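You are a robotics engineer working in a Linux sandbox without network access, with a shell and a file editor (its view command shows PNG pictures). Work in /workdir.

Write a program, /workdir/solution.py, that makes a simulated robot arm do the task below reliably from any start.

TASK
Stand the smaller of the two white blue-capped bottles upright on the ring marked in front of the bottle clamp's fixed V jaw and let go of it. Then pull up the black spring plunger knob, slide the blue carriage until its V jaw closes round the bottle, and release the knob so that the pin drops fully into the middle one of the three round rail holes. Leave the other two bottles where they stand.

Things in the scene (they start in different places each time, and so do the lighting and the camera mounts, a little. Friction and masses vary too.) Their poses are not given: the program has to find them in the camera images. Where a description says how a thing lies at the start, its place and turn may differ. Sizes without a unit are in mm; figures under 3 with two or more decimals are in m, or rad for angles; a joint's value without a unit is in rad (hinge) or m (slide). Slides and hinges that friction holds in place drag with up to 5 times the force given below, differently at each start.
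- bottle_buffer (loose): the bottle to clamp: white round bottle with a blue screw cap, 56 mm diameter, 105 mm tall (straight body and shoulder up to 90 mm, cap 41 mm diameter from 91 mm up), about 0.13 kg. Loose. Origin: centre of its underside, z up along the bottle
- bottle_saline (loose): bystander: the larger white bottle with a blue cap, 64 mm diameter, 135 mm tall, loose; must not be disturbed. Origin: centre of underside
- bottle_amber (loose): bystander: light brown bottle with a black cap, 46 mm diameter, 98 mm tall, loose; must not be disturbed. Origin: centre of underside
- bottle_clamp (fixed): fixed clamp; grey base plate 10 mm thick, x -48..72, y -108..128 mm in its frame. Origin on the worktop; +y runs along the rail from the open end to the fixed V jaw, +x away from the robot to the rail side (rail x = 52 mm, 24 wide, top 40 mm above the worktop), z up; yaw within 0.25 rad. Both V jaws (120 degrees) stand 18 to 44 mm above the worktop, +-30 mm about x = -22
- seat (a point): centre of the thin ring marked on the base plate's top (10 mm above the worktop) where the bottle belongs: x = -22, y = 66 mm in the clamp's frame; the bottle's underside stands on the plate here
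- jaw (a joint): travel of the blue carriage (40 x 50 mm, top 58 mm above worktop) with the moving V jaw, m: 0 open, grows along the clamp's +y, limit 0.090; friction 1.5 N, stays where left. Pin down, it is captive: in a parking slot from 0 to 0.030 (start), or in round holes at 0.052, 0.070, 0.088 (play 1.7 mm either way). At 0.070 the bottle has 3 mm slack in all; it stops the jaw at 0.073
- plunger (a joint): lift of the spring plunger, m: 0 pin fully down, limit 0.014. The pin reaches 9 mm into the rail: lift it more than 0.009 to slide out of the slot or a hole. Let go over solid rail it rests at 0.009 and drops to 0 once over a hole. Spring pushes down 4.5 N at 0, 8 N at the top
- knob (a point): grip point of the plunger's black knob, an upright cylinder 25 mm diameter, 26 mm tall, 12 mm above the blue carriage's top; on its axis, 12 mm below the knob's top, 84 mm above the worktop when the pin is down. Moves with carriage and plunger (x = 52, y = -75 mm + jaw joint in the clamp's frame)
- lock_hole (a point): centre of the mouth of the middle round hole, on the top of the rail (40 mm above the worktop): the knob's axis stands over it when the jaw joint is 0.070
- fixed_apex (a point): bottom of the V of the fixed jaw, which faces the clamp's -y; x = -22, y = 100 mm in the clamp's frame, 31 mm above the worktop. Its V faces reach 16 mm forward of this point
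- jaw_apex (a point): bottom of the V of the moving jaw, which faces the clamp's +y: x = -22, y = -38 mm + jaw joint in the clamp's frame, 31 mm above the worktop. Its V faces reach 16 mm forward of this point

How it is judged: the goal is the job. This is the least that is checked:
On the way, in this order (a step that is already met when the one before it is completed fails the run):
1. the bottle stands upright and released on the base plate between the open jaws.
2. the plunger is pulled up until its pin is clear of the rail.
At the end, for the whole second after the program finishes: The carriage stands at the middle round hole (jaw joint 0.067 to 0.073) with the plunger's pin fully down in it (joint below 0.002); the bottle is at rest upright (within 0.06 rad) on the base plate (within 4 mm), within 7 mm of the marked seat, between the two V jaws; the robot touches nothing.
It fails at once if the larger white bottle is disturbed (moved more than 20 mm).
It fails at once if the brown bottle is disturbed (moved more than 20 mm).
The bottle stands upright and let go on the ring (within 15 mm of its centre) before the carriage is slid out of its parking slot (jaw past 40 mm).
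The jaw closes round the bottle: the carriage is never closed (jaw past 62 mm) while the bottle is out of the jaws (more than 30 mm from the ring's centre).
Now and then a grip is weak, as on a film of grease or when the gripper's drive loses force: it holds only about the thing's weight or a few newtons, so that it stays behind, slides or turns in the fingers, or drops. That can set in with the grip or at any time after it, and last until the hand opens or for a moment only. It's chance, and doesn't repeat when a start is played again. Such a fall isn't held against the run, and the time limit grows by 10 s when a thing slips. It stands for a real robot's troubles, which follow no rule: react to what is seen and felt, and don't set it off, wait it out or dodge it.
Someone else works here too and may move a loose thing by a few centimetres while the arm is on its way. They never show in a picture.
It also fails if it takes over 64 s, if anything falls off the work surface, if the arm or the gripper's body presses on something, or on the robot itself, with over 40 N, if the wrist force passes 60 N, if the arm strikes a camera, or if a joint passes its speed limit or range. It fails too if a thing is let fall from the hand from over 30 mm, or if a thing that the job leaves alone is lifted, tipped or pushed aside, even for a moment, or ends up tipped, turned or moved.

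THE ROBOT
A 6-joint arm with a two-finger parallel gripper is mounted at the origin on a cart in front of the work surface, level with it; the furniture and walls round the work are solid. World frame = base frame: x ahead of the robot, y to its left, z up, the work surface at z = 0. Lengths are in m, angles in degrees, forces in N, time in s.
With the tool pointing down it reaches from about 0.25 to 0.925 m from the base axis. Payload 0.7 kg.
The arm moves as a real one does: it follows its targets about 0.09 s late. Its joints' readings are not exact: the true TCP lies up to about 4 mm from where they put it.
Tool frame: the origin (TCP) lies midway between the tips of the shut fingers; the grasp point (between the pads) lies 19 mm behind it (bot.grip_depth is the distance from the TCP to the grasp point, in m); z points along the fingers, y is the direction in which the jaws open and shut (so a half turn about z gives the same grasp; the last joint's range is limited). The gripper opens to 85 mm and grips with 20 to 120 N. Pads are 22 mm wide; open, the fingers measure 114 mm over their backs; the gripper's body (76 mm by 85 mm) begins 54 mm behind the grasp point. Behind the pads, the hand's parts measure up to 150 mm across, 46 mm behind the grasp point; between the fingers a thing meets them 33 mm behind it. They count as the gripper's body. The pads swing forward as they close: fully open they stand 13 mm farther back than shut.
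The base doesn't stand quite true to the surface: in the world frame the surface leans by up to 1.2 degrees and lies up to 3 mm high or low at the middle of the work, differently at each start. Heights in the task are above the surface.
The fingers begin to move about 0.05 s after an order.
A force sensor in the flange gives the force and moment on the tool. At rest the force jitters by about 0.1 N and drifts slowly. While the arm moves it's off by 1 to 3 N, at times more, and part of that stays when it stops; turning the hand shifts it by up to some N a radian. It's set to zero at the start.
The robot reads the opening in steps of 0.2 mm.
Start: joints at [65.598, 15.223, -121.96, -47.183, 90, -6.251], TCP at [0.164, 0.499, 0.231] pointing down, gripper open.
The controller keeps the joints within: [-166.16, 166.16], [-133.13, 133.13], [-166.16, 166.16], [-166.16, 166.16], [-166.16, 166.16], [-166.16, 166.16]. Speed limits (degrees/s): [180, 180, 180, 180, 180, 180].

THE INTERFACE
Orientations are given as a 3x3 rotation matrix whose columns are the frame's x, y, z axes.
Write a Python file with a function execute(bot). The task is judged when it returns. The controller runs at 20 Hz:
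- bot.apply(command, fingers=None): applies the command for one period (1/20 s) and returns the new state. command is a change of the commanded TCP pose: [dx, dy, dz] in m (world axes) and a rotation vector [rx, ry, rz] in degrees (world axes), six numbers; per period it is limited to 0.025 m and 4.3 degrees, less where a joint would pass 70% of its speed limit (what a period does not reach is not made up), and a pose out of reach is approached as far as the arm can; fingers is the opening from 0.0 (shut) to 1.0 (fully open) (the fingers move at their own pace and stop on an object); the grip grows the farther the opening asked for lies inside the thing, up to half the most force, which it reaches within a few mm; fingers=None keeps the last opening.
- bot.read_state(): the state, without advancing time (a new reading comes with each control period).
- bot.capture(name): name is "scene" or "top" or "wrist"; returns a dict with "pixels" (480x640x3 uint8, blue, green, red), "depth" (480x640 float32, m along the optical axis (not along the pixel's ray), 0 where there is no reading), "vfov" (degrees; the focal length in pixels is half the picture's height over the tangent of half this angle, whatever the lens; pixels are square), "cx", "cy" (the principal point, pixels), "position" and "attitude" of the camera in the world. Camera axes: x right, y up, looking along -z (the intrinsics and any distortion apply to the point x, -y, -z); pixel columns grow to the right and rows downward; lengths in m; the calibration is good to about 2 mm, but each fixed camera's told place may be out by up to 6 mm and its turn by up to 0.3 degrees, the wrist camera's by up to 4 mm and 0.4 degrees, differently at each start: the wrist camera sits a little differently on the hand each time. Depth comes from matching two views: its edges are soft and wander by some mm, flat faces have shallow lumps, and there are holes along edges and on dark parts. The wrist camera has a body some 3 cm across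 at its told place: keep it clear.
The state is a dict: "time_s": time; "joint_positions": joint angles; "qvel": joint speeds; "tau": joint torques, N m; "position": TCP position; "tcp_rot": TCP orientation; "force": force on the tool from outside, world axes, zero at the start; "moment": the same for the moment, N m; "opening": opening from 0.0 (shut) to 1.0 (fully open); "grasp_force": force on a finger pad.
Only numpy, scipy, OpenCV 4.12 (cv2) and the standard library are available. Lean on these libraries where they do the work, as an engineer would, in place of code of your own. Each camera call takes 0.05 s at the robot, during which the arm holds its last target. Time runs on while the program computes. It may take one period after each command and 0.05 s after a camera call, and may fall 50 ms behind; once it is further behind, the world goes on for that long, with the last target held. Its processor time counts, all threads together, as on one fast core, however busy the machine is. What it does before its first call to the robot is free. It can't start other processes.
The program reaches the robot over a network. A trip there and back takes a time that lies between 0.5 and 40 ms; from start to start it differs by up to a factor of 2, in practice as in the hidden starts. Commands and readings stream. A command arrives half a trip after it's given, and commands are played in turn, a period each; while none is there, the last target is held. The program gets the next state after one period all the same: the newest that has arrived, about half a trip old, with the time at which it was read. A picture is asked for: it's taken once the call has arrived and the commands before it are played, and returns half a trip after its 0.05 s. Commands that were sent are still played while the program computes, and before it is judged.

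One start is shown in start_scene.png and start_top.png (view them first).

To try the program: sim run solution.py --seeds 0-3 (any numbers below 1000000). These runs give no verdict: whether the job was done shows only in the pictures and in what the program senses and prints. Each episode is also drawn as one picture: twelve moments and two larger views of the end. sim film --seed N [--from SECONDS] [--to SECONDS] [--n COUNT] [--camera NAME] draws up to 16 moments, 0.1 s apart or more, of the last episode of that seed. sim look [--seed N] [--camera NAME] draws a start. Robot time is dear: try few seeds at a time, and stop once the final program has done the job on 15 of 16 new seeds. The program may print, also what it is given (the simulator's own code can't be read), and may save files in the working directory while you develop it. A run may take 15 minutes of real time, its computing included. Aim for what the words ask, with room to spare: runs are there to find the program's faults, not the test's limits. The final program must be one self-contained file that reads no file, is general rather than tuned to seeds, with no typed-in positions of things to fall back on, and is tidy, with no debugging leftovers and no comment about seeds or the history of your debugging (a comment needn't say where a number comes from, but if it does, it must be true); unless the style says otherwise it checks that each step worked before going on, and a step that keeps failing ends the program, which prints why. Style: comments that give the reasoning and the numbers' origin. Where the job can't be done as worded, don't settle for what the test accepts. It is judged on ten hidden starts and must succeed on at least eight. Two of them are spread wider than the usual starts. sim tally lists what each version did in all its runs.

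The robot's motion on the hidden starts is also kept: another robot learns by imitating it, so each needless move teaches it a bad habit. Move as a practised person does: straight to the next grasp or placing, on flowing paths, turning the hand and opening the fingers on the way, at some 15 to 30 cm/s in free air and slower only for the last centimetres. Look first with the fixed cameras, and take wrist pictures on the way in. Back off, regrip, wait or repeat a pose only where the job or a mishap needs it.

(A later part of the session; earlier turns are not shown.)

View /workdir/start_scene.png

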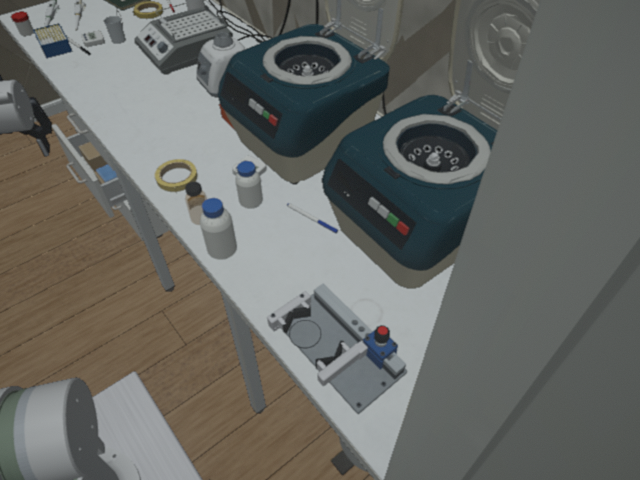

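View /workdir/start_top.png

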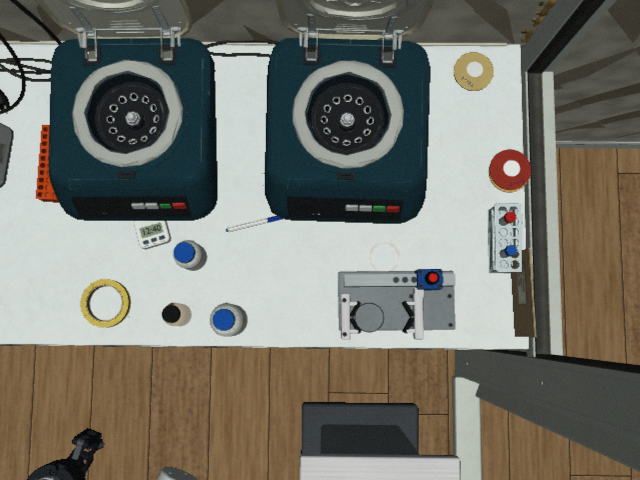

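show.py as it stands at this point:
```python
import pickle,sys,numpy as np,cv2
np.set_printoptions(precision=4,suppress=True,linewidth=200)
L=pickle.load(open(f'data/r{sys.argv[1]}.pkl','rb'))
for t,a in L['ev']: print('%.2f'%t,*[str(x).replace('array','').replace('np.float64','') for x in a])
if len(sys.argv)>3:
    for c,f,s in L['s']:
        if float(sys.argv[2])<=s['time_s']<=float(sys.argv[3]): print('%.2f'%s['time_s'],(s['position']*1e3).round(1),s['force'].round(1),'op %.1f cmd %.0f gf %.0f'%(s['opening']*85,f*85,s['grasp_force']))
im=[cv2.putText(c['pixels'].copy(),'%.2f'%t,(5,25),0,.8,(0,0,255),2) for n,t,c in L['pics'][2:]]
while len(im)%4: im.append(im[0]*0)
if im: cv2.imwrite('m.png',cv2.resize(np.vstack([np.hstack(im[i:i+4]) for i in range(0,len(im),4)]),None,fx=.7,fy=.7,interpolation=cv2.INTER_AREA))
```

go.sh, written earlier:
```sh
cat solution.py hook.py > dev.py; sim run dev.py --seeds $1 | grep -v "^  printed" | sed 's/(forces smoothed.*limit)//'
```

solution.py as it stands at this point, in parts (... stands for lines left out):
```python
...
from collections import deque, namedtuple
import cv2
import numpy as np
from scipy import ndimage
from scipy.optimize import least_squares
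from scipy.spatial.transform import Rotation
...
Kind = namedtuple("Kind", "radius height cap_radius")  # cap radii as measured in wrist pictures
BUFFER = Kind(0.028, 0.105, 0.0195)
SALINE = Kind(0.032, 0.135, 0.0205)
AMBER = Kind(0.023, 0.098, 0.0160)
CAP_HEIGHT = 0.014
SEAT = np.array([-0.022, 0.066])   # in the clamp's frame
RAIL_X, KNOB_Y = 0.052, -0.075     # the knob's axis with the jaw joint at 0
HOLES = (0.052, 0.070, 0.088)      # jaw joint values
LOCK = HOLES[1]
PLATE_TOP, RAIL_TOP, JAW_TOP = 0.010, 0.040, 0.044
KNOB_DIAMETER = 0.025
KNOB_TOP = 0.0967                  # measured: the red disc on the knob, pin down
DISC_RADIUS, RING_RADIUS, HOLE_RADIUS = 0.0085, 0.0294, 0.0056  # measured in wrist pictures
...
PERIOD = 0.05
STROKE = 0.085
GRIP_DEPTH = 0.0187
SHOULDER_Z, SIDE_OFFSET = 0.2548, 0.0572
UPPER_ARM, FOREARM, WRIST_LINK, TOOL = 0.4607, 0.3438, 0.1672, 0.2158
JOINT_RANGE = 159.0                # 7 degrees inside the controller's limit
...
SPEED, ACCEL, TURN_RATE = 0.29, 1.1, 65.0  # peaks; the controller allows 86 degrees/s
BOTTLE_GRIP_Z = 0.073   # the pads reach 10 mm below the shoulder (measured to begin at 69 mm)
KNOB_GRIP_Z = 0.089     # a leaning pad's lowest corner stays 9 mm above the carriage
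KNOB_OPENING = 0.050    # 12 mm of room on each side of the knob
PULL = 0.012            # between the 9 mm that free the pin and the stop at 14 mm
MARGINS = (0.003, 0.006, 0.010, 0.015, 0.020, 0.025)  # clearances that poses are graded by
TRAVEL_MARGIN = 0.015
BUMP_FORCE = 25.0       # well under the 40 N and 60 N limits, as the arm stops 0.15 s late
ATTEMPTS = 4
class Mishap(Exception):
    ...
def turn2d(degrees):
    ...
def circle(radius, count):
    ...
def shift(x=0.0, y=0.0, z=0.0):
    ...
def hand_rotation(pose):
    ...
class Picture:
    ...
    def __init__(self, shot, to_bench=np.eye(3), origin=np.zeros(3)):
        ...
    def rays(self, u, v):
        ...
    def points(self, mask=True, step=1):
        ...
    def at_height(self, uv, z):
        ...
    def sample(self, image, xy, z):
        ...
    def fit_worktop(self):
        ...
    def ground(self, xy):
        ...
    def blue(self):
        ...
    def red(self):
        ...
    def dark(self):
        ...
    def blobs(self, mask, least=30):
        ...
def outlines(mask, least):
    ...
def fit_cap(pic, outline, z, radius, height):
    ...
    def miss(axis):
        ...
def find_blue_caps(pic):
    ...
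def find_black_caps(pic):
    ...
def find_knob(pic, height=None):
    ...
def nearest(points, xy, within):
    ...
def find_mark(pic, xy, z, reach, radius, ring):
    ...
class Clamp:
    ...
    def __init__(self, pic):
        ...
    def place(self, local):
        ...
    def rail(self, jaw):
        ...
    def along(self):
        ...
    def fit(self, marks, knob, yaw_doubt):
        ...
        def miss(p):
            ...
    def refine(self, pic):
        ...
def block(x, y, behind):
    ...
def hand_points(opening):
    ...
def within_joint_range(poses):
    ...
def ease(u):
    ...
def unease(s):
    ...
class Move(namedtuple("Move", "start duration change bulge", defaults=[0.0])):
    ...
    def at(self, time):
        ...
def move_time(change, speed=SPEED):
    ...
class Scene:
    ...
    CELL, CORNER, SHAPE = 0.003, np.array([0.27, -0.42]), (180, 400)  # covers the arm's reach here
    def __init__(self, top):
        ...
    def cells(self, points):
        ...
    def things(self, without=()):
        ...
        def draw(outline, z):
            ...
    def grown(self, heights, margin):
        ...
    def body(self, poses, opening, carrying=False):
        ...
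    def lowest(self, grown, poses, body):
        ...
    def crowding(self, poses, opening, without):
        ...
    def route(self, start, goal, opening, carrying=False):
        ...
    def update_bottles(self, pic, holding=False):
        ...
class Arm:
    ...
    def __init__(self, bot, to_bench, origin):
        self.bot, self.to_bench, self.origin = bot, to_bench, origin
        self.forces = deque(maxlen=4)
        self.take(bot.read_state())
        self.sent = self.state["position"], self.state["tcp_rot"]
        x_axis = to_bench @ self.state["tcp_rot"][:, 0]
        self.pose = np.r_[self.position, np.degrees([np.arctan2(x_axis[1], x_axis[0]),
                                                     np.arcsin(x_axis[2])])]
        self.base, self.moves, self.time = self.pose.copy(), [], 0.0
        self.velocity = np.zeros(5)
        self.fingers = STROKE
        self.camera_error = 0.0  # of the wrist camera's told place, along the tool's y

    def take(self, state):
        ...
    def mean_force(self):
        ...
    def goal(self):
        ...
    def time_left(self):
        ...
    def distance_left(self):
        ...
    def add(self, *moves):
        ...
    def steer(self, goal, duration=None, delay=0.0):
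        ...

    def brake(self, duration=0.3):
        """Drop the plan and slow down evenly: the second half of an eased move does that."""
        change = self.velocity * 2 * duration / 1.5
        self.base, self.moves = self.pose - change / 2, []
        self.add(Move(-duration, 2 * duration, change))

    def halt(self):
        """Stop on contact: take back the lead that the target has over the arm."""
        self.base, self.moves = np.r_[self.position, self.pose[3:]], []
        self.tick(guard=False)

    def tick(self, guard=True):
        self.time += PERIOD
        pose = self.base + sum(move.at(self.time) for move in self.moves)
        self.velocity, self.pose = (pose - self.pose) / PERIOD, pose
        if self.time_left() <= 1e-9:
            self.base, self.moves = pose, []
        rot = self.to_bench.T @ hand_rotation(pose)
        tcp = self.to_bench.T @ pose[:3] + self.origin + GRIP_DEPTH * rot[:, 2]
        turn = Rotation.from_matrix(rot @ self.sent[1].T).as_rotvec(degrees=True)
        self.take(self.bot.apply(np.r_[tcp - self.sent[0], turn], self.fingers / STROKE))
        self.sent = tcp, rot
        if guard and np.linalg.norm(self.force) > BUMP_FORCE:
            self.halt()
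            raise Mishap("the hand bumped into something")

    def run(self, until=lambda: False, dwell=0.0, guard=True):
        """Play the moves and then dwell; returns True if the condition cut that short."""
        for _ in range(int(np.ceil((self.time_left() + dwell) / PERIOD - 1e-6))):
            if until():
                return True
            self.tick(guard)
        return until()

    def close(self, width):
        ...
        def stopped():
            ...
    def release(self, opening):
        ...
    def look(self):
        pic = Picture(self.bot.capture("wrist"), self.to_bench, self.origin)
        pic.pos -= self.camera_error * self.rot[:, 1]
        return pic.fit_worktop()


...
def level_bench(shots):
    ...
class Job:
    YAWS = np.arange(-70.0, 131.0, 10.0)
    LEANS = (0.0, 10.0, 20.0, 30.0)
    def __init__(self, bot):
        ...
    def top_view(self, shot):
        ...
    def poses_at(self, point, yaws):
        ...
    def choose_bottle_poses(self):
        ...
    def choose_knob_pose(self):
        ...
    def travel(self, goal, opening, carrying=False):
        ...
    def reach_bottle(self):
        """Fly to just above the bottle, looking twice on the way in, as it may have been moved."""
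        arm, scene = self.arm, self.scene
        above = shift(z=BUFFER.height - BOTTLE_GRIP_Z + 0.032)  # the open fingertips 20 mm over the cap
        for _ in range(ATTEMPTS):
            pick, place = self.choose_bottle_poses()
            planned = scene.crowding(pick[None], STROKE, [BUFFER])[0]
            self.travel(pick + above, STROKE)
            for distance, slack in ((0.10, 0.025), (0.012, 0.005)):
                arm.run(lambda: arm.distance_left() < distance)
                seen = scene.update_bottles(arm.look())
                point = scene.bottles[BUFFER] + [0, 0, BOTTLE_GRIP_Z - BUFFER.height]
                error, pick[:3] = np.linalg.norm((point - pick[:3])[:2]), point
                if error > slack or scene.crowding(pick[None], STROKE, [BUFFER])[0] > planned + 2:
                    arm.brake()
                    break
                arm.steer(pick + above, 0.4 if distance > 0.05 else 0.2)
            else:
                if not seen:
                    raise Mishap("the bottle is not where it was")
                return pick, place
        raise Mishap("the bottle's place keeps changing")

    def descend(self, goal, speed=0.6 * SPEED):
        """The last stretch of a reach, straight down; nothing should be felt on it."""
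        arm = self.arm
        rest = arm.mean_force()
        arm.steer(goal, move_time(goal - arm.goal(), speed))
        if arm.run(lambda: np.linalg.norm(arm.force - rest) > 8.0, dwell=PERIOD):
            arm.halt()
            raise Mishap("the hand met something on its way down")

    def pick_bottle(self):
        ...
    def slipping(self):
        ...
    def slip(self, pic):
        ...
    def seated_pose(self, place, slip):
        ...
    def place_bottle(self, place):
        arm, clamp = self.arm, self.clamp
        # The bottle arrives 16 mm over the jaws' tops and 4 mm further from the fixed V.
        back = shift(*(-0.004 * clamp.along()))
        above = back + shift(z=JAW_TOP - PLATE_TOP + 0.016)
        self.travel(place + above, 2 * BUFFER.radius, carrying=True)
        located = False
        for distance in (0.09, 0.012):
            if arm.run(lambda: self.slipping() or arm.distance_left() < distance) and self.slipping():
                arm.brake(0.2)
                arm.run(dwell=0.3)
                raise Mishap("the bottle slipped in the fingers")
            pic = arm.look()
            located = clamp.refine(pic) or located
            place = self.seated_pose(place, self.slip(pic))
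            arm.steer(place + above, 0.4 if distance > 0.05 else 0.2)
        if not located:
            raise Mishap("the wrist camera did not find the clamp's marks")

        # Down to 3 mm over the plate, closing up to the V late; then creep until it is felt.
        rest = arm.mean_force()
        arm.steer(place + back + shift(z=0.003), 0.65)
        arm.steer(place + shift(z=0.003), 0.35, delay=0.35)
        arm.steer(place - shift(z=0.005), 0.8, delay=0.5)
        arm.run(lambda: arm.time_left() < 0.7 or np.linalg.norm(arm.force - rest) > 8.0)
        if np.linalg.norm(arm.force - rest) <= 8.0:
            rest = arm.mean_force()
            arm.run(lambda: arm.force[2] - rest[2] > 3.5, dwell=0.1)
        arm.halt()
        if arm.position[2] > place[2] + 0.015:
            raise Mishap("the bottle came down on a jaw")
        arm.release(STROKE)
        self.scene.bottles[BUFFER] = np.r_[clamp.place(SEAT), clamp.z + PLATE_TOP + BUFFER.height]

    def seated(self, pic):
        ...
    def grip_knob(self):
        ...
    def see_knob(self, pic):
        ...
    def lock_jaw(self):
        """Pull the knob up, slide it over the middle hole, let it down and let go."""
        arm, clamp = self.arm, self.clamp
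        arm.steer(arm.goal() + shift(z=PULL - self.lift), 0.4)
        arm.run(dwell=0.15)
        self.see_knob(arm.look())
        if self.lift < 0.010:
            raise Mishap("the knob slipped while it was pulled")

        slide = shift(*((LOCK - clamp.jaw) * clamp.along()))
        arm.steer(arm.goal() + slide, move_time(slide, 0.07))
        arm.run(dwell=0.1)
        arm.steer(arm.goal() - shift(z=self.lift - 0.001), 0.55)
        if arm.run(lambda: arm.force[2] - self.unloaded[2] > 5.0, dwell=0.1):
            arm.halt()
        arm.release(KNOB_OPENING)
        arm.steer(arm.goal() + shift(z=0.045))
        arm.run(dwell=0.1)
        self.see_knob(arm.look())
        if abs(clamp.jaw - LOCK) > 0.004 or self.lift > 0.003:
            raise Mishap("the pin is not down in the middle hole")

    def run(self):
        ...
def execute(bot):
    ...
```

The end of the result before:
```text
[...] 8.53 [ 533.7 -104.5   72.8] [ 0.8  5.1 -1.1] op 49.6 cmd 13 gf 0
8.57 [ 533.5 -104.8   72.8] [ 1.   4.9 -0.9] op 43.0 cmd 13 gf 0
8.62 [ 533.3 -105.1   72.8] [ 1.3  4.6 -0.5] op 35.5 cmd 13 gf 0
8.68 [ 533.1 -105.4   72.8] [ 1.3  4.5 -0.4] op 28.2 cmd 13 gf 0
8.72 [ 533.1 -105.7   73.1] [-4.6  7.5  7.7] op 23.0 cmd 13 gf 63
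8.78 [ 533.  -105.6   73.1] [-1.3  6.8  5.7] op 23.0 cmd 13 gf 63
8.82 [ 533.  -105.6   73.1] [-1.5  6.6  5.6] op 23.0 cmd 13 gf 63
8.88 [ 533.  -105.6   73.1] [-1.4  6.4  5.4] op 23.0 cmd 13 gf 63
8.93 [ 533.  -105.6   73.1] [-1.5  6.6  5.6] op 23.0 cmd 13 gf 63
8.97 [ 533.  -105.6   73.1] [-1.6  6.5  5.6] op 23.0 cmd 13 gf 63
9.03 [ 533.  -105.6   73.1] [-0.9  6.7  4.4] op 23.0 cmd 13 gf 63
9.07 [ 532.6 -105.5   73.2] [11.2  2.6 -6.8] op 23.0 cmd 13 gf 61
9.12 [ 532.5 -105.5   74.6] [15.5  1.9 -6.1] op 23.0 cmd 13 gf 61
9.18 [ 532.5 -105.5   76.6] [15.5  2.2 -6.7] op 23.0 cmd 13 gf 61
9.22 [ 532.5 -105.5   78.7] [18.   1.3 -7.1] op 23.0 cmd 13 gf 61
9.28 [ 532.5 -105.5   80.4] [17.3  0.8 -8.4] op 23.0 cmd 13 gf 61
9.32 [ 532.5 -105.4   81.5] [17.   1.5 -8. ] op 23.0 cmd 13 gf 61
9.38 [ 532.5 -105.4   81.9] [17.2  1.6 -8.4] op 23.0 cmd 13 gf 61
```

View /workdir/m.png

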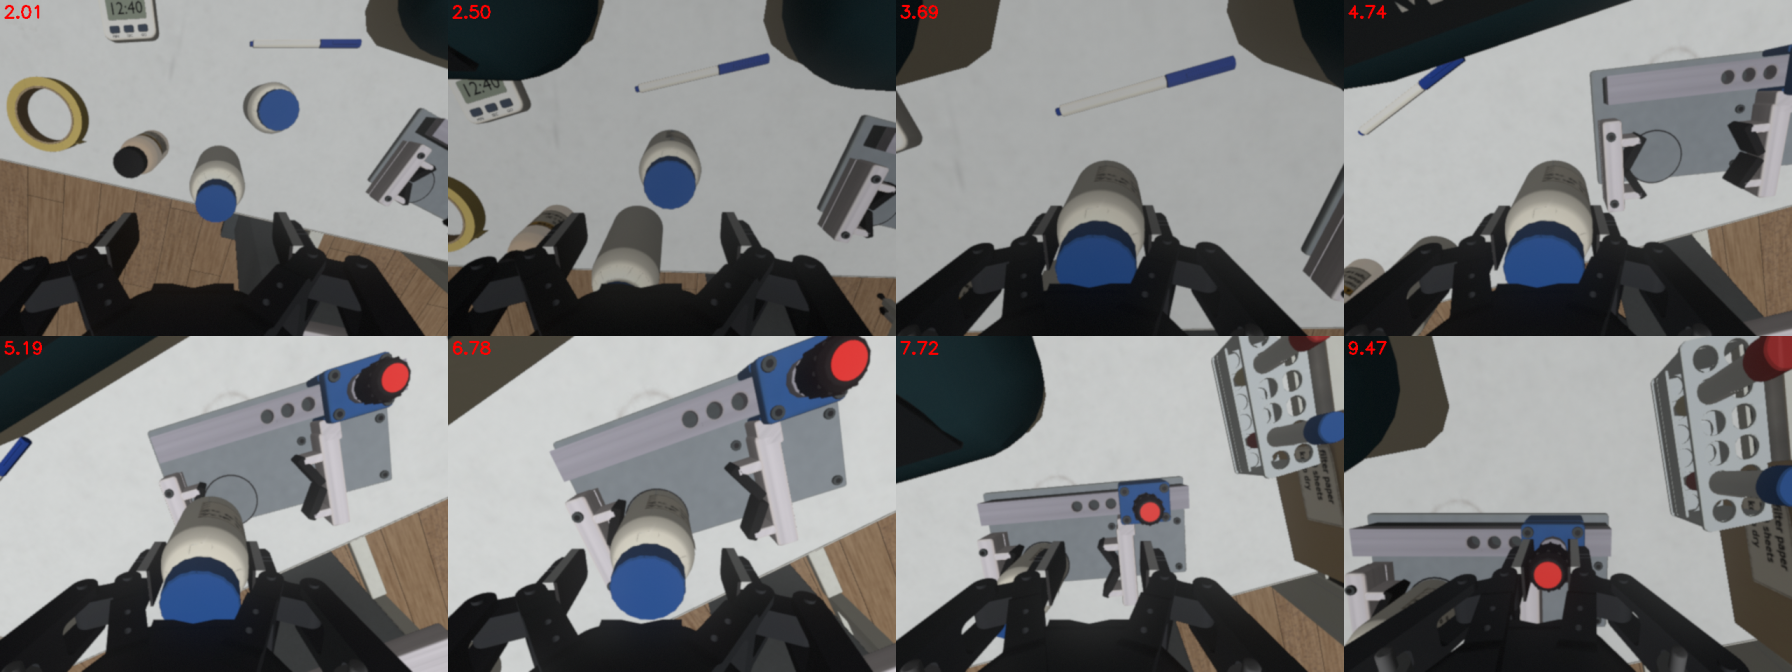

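```bash
cd /workdir; python3 - <<'E'
s=open('solution.py').read()
def rep(a,b):
    global s
    assert s.count(a)==1,a
    s=s.replace(a,b)
rep("""        self.fingers = STROKE
""","""        self.trail = deque([self.pose[:3]] * 3, maxlen=3)  # the arm is two periods behind
        self.trim = np.zeros(3)
        self.track()
        self.fingers = STROKE
""")
rep('''    def halt(self):
        """Stop on contact: take back the lead that the target has over the arm."""
        self.base, self.moves = np.r_[self.position, self.pose[3:]], []
        self.tick(guard=False)
''','''    def halt(self):
        """Stop on contact: take back the lead that the target has over the arm."""
        self.base, self.moves = np.r_[self.position, self.pose[3:]], []
        self.trim = np.zeros(3)
        self.track()
        self.tick(guard=False)

    def track(self, axes=(), give_way=None):
        """Friction in the joints leaves the hand up to 3 mm off its target (measured). Along
        these axes that is trimmed out; along give_way = (axis, force at rest) the hand yields."""
        axes = np.reshape(axes, (-1, 3))
        self.tracked, self.give_way = axes.T @ axes, give_way

    def update_trim(self):
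        # Each loop takes out about a fifth of its error per period: stable with the arm's lag.
        self.trim += 0.2 * self.tracked @ (self.trail[0] - self.position)
        if self.give_way is not None:
            axis, rest = self.give_way
            push = (self.force - rest) @ axis
            self.trim += 0.00003 * (push - np.clip(push, -2, 2)) * axis
        elif not self.tracked.any():
            self.trim *= 0.8
        self.trim = np.clip(self.trim, -0.006, 0.006)
''')
rep("""        tcp = self.to_bench.T @ pose[:3] + self.origin""","""        self.update_trim()
        self.trail.append(pose[:3])
        tcp = self.to_bench.T @ (pose[:3] + self.trim) + self.origin""")
rep("""        pic.pos -= self.camera_error""","""        self.take(self.bot.read_state())
        self.trail.extend([self.pose[:3]] * 2)  # the arm has caught up meanwhile
        pic.pos -= self.camera_error""")
a=s.index("        located = False");b=s.index("        arm.halt()\n        if arm.position[2] > place[2]")
s=s[:a]+'''        if arm.run(lambda: self.slipping() or arm.distance_left() < 0.025) and self.slipping():
            arm.brake(0.2)
            arm.run(dwell=0.3)
            raise Mishap("the bottle slipped in the fingers")
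        pic = arm.look()
        if not clamp.refine(pic):
            raise Mishap("the wrist camera did not find the clamp's marks")
        place = self.seated_pose(place, self.slip(pic))
        arm.steer(place + above, 0.35)
        arm.run(lambda: arm.distance_left() < 0.008)

        # Down to 8 mm over the plate, closing up to the V late; then creep until it is felt.
        rest = arm.mean_force()
        arm.steer(place + back + shift(z=0.008), 0.6)
        arm.steer(place + shift(z=0.008), 0.4, delay=0.35)
        arm.steer(place - shift(z=0.006), 1.0, delay=0.3)
        arm.track(np.eye(3)[:2])
        arm.run(lambda: arm.time_left() < 0.6 or np.linalg.norm(arm.force - rest) > 8.0)
        if np.linalg.norm(arm.force - rest) <= 8.0:
            rest = arm.mean_force()
            arm.run(lambda: arm.force[2] - rest[2] > 3.5, dwell=0.1)
'''+s[b:]
rep("for distance, slack in ((0.10, 0.025), (0.012, 0.005)):","for distance, slack in ((0.07, 0.025), (0.010, 0.005)):")
rep("""        arm.steer(arm.goal() + shift(z=PULL - self.lift), 0.4)
        arm.run(dwell=0.15)
""","""        along, up = np.r_[clamp.along(), 0], np.array([0, 0, 1.0])
        arm.base[:3] = arm.position + [0, 0, 0]
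        arm.trim += arm.pose[:3] - arm.position
        arm.trail.extend([arm.position] * 3)
        arm.track([along, up], give_way=(np.cross(along, up), self.unloaded))
        arm.steer(arm.goal() + shift(z=PULL - self.lift), 0.4)
        arm.run(dwell=0.2)
""")
rep("move_time(slide, 0.07)","move_time(slide, 0.06)")
rep("""        arm.release(KNOB_OPENING)
""","""        arm.track()
        arm.release(KNOB_OPENING)
""")
open('solution.py','w').write(s)
E
bash go.sh 4;  python3 show.py 4573330 5 20 | awk '$1<6.6||$1>8.6||!/ op /'
```

View /workdir/m.png

```text
seed 4: ran (13.7 s, 0.12 s of it while the program computed)
  peaks : {'wrist_N': 34.28, 'joint_speed': 0.3}
    Done: the bottle is clamped and the pin is down in the middle hole.
    log 4573330
seed 4 drawn, picture: /workdir/pics/film_17_4.png
1 run
0.28 choose_bottle_poses (([0.5315, 0.2838, 0.0705, 0.    , 0.    ]), ([  0.4768,   0.0326,   0.083 , -30.    ,   0.    ]))
2.12 update_bottles (True, ([0.5321, 0.2814, 0.1044]), ([0.4344, 0.3188, 0.1346]), ([0.4384, 0.4177, 0.0975]))
2.52 update_bottles (True, ([0.5322, 0.2808, 0.1046]), ([0.4344, 0.3188, 0.1346]), ([0.4384, 0.4177, 0.0975]))
3.62 close (([0.5334, 0.2814, 0.0736]), ([1.2, 4.5, 2.6]), 0.0526)
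3.71 update_bottles (True, ([0.5326, 0.2817, 0.1049]), ([0.4344, 0.3188, 0.1346]), ([0.4384, 0.4177, 0.0975]))
3.71 pick_bottle (([-0.0006,  0.    , -0.0313]), (-0.0003), 0.0526)
5.06 refine (True, ([0.48  , 0.0297]), '-11.50 0.0178 z -0.0005')
5.06 slip [-0.0002  0.     -0.0001]
6.26 halt (([0.4809, 0.0307, 0.0838]), ([-11.2,   4.9,  29.9]), 0.0526)
6.41 release (([0.48  , 0.0307, 0.0829]), ([ 2.5,  4.9, -0.4]), 0.0597)
6.41 choose_knob_pose [  0.5279  -0.1058   0.0885 -11.5028  10.    ]
6.76 seated True
7.75 refine (True, ([0.4794, 0.0296]), '-11.41 0.0180 z 0.0001')
7.75 see_knob jaw 0.0180 lift 0.0001
8.80 close (([ 0.5288, -0.1051,  0.0908]), ([-1.2,  6.9,  6.1]), 0.023)
9.49 see_knob jaw 0.0188 lift 0.0119
11.69 release (([ 0.5403, -0.0541,  0.093 ]), ([ 0.8,  4.8, -0.2]), 0.0301)
12.38 see_knob jaw 0.0709 lift 0.0001
5.11 [479.9  46.1 116.2] [ 1.2  5.  -2.2] op 52.6 cmd 44 gf 63
5.16 [480.1  44.7 116.5] [ 2.5  7.4 -1.7] op 52.6 cmd 44 gf 63
5.21 [479.9  41.8 116.8] [ 3.1  7.  -1.5] op 52.6 cmd 44 gf 63
5.26 [479.3  36.9 116.9] [ 3.2  5.  -0.5] op 52.6 cmd 44 gf 63
5.31 [479.1  32.1 116.9] [ 1.9  5.9 -1.4] op 52.6 cmd 44 gf 63
5.36 [479.8  28.2 117.3] [ 1.   6.6 -1. ] op 52.6 cmd 44 gf 63
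5.41 [481.1  25.6 116.7] [ 2.1  6.  -0.5] op 52.6 cmd 44 gf 63
5.46 [482.   23.8 114.3] [2.2 4.9 0. ] op 52.6 cmd 44 gf 63
5.51 [482.3  22.9 110.1] [ 2.4  5.6 -0.2] op 52.6 cmd 44 gf 63
5.56 [482.   22.7 105. ] [ 2.8  6.5 -1. ] op 52.6 cmd 44 gf 63
5.61 [481.6  22.7  99.5] [ 2.8  5.9 -0.5] op 52.6 cmd 44 gf 63
5.66 [481.2  22.7  94. ] [ 1.9  7.2 -0.8] op 52.6 cmd 44 gf 63
5.71 [480.9  22.7  88.5] [2.6 5.6 0.9] op 52.6 cmd 44 gf 63
5.76 [480.6  22.7  83.4] [ 2.7  5.7 -0.5] op 52.6 cmd 44 gf 63
5.81 [480.5  22.8  78.7] [2.8 5.1 0.2] op 52.6 cmd 44 gf 63
5.86 [480.4  23.4  74.8] [ 2.3  4.5 -1.2] op 52.6 cmd 44 gf 63
5.91 [480.4  24.6  72. ] [ 1.3  5.5 -1.2] op 52.6 cmd 44 gf 63
5.96 [480.4  26.2  70.4] [ 1.9  5.1 -1.2] op 52.6 cmd 44 gf 63
6.01 [480.4  27.8  69.3] [ 2.4  4.9 -1.5] op 52.6 cmd 44 gf 63
6.06 [480.5  29.3  68.5] [ 2.8  5.9 -1.5] op 52.6 cmd 44 gf 63
6.11 [480.5  30.3  67.5] [ 2.1  5.4 -1.1] op 52.6 cmd 44 gf 63
6.16 [480.5  30.9  66.4] [ 2.4  4.9 -1.6] op 52.6 cmd 44 gf 63
6.21 [481.1  31.   65.8] [ 0.   5.8 14.6] op 52.6 cmd 44 gf 64
6.26 [481.9  30.9  65.8] [-10.8   5.   30.1] op 52.6 cmd 44 gf 66
6.31 [482.2  30.8  65.8] [-14.9   4.4  33. ] op 52.6 cmd 85 gf 66
6.36 [481.9  30.8  65.7] [-1.2  3.3  2.1] op 53.1 cmd 85 gf 41
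6.41 [480.9  30.9  64.9] [ 2.5  4.9 -0.4] op 59.7 cmd 85 gf 0
6.46 [480.6  30.9  64.8] [2.  5.7 0. ] op 66.7 cmd 85 gf 0
6.51 [480.3  30.9  64.6] [2.7 5.5 0.1] op 73.5 cmd 85 gf 0
6.56 [479.6  30.9  64.6] [2.4 6.  0. ] op 80.1 cmd 85 gf 0
8.65 [ 533.  -105.3   72.6] [ 1.5  4.6 -0.5] op 28.2 cmd 13 gf 0
8.70 [ 533.1 -105.5   72.9] [-4.3  7.6  7.6] op 23.0 cmd 13 gf 63
8.75 [ 533.  -105.5   73. ] [-1.2  7.1  5.7] op 23.0 cmd 13 gf 63
8.80 [ 533.  -105.5   73. ] [-1.1  6.9  6.1] op 23.0 cmd 13 gf 63
8.85 [ 533.  -105.5   73. ] [-1.4  7.   6. ] op 23.0 cmd 13 gf 63
8.90 [ 533.  -105.5   73. ] [-1.4  6.7  6. ] op 23.0 cmd 13 gf 63
8.95 [ 532.9 -105.5   73. ] [2.1 6.1 4.6] op 23.0 cmd 13 gf 63
9.00 [ 532.5 -105.4   73.1] [14.8  2.3 -7.6] op 23.0 cmd 13 gf 61
9.05 [ 532.5 -105.4   74.2] [13.2  2.5 -6.4] op 23.0 cmd 13 gf 61
9.10 [ 532.5 -105.4   75.9] [14.9  2.6 -6.2] op 23.0 cmd 13 gf 61
9.15 [ 532.6 -105.4   78. ] [14.   3.7 -6.7] op 23.0 cmd 13 gf 61
9.20 [ 532.6 -105.4   80.2] [12.1  4.3 -7.6] op 23.0 cmd 13 gf 61
9.25 [ 532.6 -105.4   82.2] [11.9  3.7 -9. ] op 23.0 cmd 13 gf 61
9.30 [ 532.7 -105.4   83.6] [10.7  4.3 -9.2] op 23.0 cmd 13 gf 61
9.35 [ 532.7 -105.4   84.3] [ 9.6  4.7 -8.8] op 23.0 cmd 13 gf 61
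9.40 [ 532.7 -105.4   84.6] [ 9.4  5.1 -9.4] op 23.0 cmd 13 gf 61
9.54 [ 532.7 -105.4   84.7] [ 7.9  5.3 -8.2] op 23.0 cmd 13 gf 61
9.59 [ 532.7 -105.4   84.7] [ 7.8  5.2 -8.5] op 23.0 cmd 13 gf 61
9.64 [ 532.7 -105.4   84.6] [ 8.2  5.3 -8.1] op 23.0 cmd 13 gf 61
9.69 [ 532.7 -105.4   84.6] [ 7.9  5.3 -8.3] op 23.0 cmd 13 gf 61
9.74 [ 532.7 -105.4   84.5] [ 6.9  4.5 -8.6] op 23.0 cmd 13 gf 61
9.79 [ 532.8 -105.3   84.5] [ 5.5  0.1 -8.5] op 23.0 cmd 13 gf 61
9.84 [ 533.  -104.3   84.4] [ 4.8  0.7 -8.1] op 23.0 cmd 13 gf 61
9.89 [ 533.4 -102.6   84.3] [ 3.1 -0.  -7.9] op 23.0 cmd 13 gf 61
9.94 [ 533.9 -100.3   84.3] [ 4.3  0.6 -8. ] op 23.0 cmd 13 gf 61
9.99 [534.5 -97.4  84.3] [ 2.9  0.4 -7.7] op 23.0 cmd 13 gf 61
10.04 [535.2 -93.9  84.2] [  0.3   0.7 -10.1] op 23.0 cmd 13 gf 61
10.09 [536.1 -89.9  84.5] [-0.7  0.9 -9.6] op 23.0 cmd 13 gf 61
10.14 [537.1 -85.6  84.9] [-1.7  2.5 -8.4] op 23.0 cmd 13 gf 61
10.19 [538.  -81.3  85.3] [-4.   3.8 -8.9] op 23.0 cmd 13 gf 61
10.24 [538.9 -77.3  85.8] [ -5.1   4.  -10.2] op 23.0 cmd 13 gf 61
10.29 [539.7 -73.7  86. ] [-6.   2.9 -8.7] op 23.0 cmd 13 gf 61
10.34 [540.3 -70.7  86.2] [-5.3  2.5 -9.8] op 23.0 cmd 13 gf 61
10.39 [540.9 -68.1  86.3] [ -4.7   2.8 -10.2] op 23.0 cmd 13 gf 61
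10.44 [541.3 -65.8  86.4] [-4.5  3.1 -9.4] op 23.0 cmd 13 gf 61
10.49 [541.7 -63.8  86.5] [-4.3  2.3 -9.3] op 23.0 cmd 13 gf 61
10.54 [542.1 -62.   86.6] [-4.7  2.9 -9.9] op 23.0 cmd 13 gf 61
10.59 [542.5 -60.3  86.6] [-4.9  2.9 -9.8] op 23.0 cmd 13 gf 61
10.64 [542.8 -58.8  86.7] [ -3.4   2.3 -11.8] op 23.0 cmd 13 gf 61
10.69 [543.1 -57.4  86.7] [ -4.1   2.5 -12.8] op 23.0 cmd 13 gf 61
10.74 [543.5 -56.3  86.6] [-8.4  3.1 -9.2] op 23.0 cmd 13 gf 61
10.79 [543.6 -55.3  86.3] [-7.2  3.3 -9.5] op 23.0 cmd 13 gf 61
10.84 [543.8 -54.7  85.9] [-7.4  3.3 -8.5] op 23.0 cmd 13 gf 61
10.89 [543.8 -54.5  85.5] [-8.3  4.6 -7.9] op 23.0 cmd 13 gf 61
10.94 [543.9 -54.5  85.2] [-8.7  4.9 -8.4] op 23.0 cmd 13 gf 61
10.99 [543.9 -54.5  84.9] [-9.8  5.3 -8.1] op 23.0 cmd 13 gf 61
11.04 [543.9 -54.5  84.5] [-11.5   5.2  -7.8] op 23.0 cmd 13 gf 61
11.09 [544.  -54.5  84. ] [-12.8   5.2  -7.4] op 23.0 cmd 13 gf 61
11.14 [544.  -54.5  83.2] [-14.6   5.6  -7. ] op 23.0 cmd 13 gf 61
11.19 [544.  -54.5  82.1] [-13.6   5.1  -7.3] op 23.0 cmd 13 gf 61
11.24 [543.9 -54.5  80.9] [-13.7   5.3  -6.8] op 23.0 cmd 13 gf 61
11.29 [543.9 -54.5  79.6] [-11.9   5.3  -6.8] op 23.0 cmd 13 gf 62
11.34 [543.9 -54.5  78.3] [-11.3   4.8  -6.1] op 23.0 cmd 13 gf 62
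11.39 [543.9 -54.5  77. ] [-10.5   5.4  -6.2] op 23.0 cmd 13 gf 62
11.44 [543.8 -54.5  75.8] [-9.   5.1 -5.7] op 23.0 cmd 13 gf 62
11.49 [543.8 -54.5  74.9] [-7.5  4.4 -6. ] op 23.0 cmd 13 gf 62
11.54 [543.8 -54.5  74.2] [-7.5  4.6 -6.2] op 23.0 cmd 13 gf 62
11.59 [543.8 -54.5  74. ] [-6.9  4.  -5.6] op 23.0 cmd 50 gf 62
11.64 [543.8 -54.4  73.9] [-5.5  4.  -6.6] op 23.5 cmd 50 gf 42
11.69 [544.6 -54.5  74.8] [ 0.8  4.8 -0.2] op 30.1 cmd 50 gf 0
11.74 [544.7 -54.6  74.9] [ 0.6  5.  -0.6] op 37.3 cmd 50 gf 0
11.79 [544.7 -54.6  74.9] [ 1.2  5.  -0.1] op 44.9 cmd 50 gf 0
11.84 [544.1 -54.4  74.6] [ 1.2  4.6 -0.7] op 49.8 cmd 50 gf 0
11.89 [543.2 -54.2  75.5] [ 0.1  4.6 -0.4] op 50.0 cmd 50 gf 0
11.94 [542.5 -54.1  78.9] [ 0.9  4.7 -0.3] op 50.0 cmd 50 gf 0
11.99 [542.1 -54.   84.3] [ 1.4  4.3 -0.7] op 50.0 cmd 50 gf 0
12.04 [542.2 -54.   91.1] [ 0.9  3.8 -1.4] op 50.0 cmd 50 gf 0
12.09 [542.6 -54.1  98.3] [ 1.6  4.6 -0.2] op 50.0 cmd 50 gf 0
12.14 [543.  -54.2 105.3] [ 1.2  4.8 -0.7] op 50.0 cmd 50 gf 0
12.19 [543.4 -54.3 111.4] [1.1 5.5 0.1] op 50.0 cmd 50 gf 0
12.24 [543.7 -54.3 116.2] [ 1.2  6.4 -0.5] op 50.0 cmd 50 gf 0
12.29 [544.  -54.4 119. ] [ 1.1  5.  -0.9] op 50.0 cmd 50 gf 0
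```

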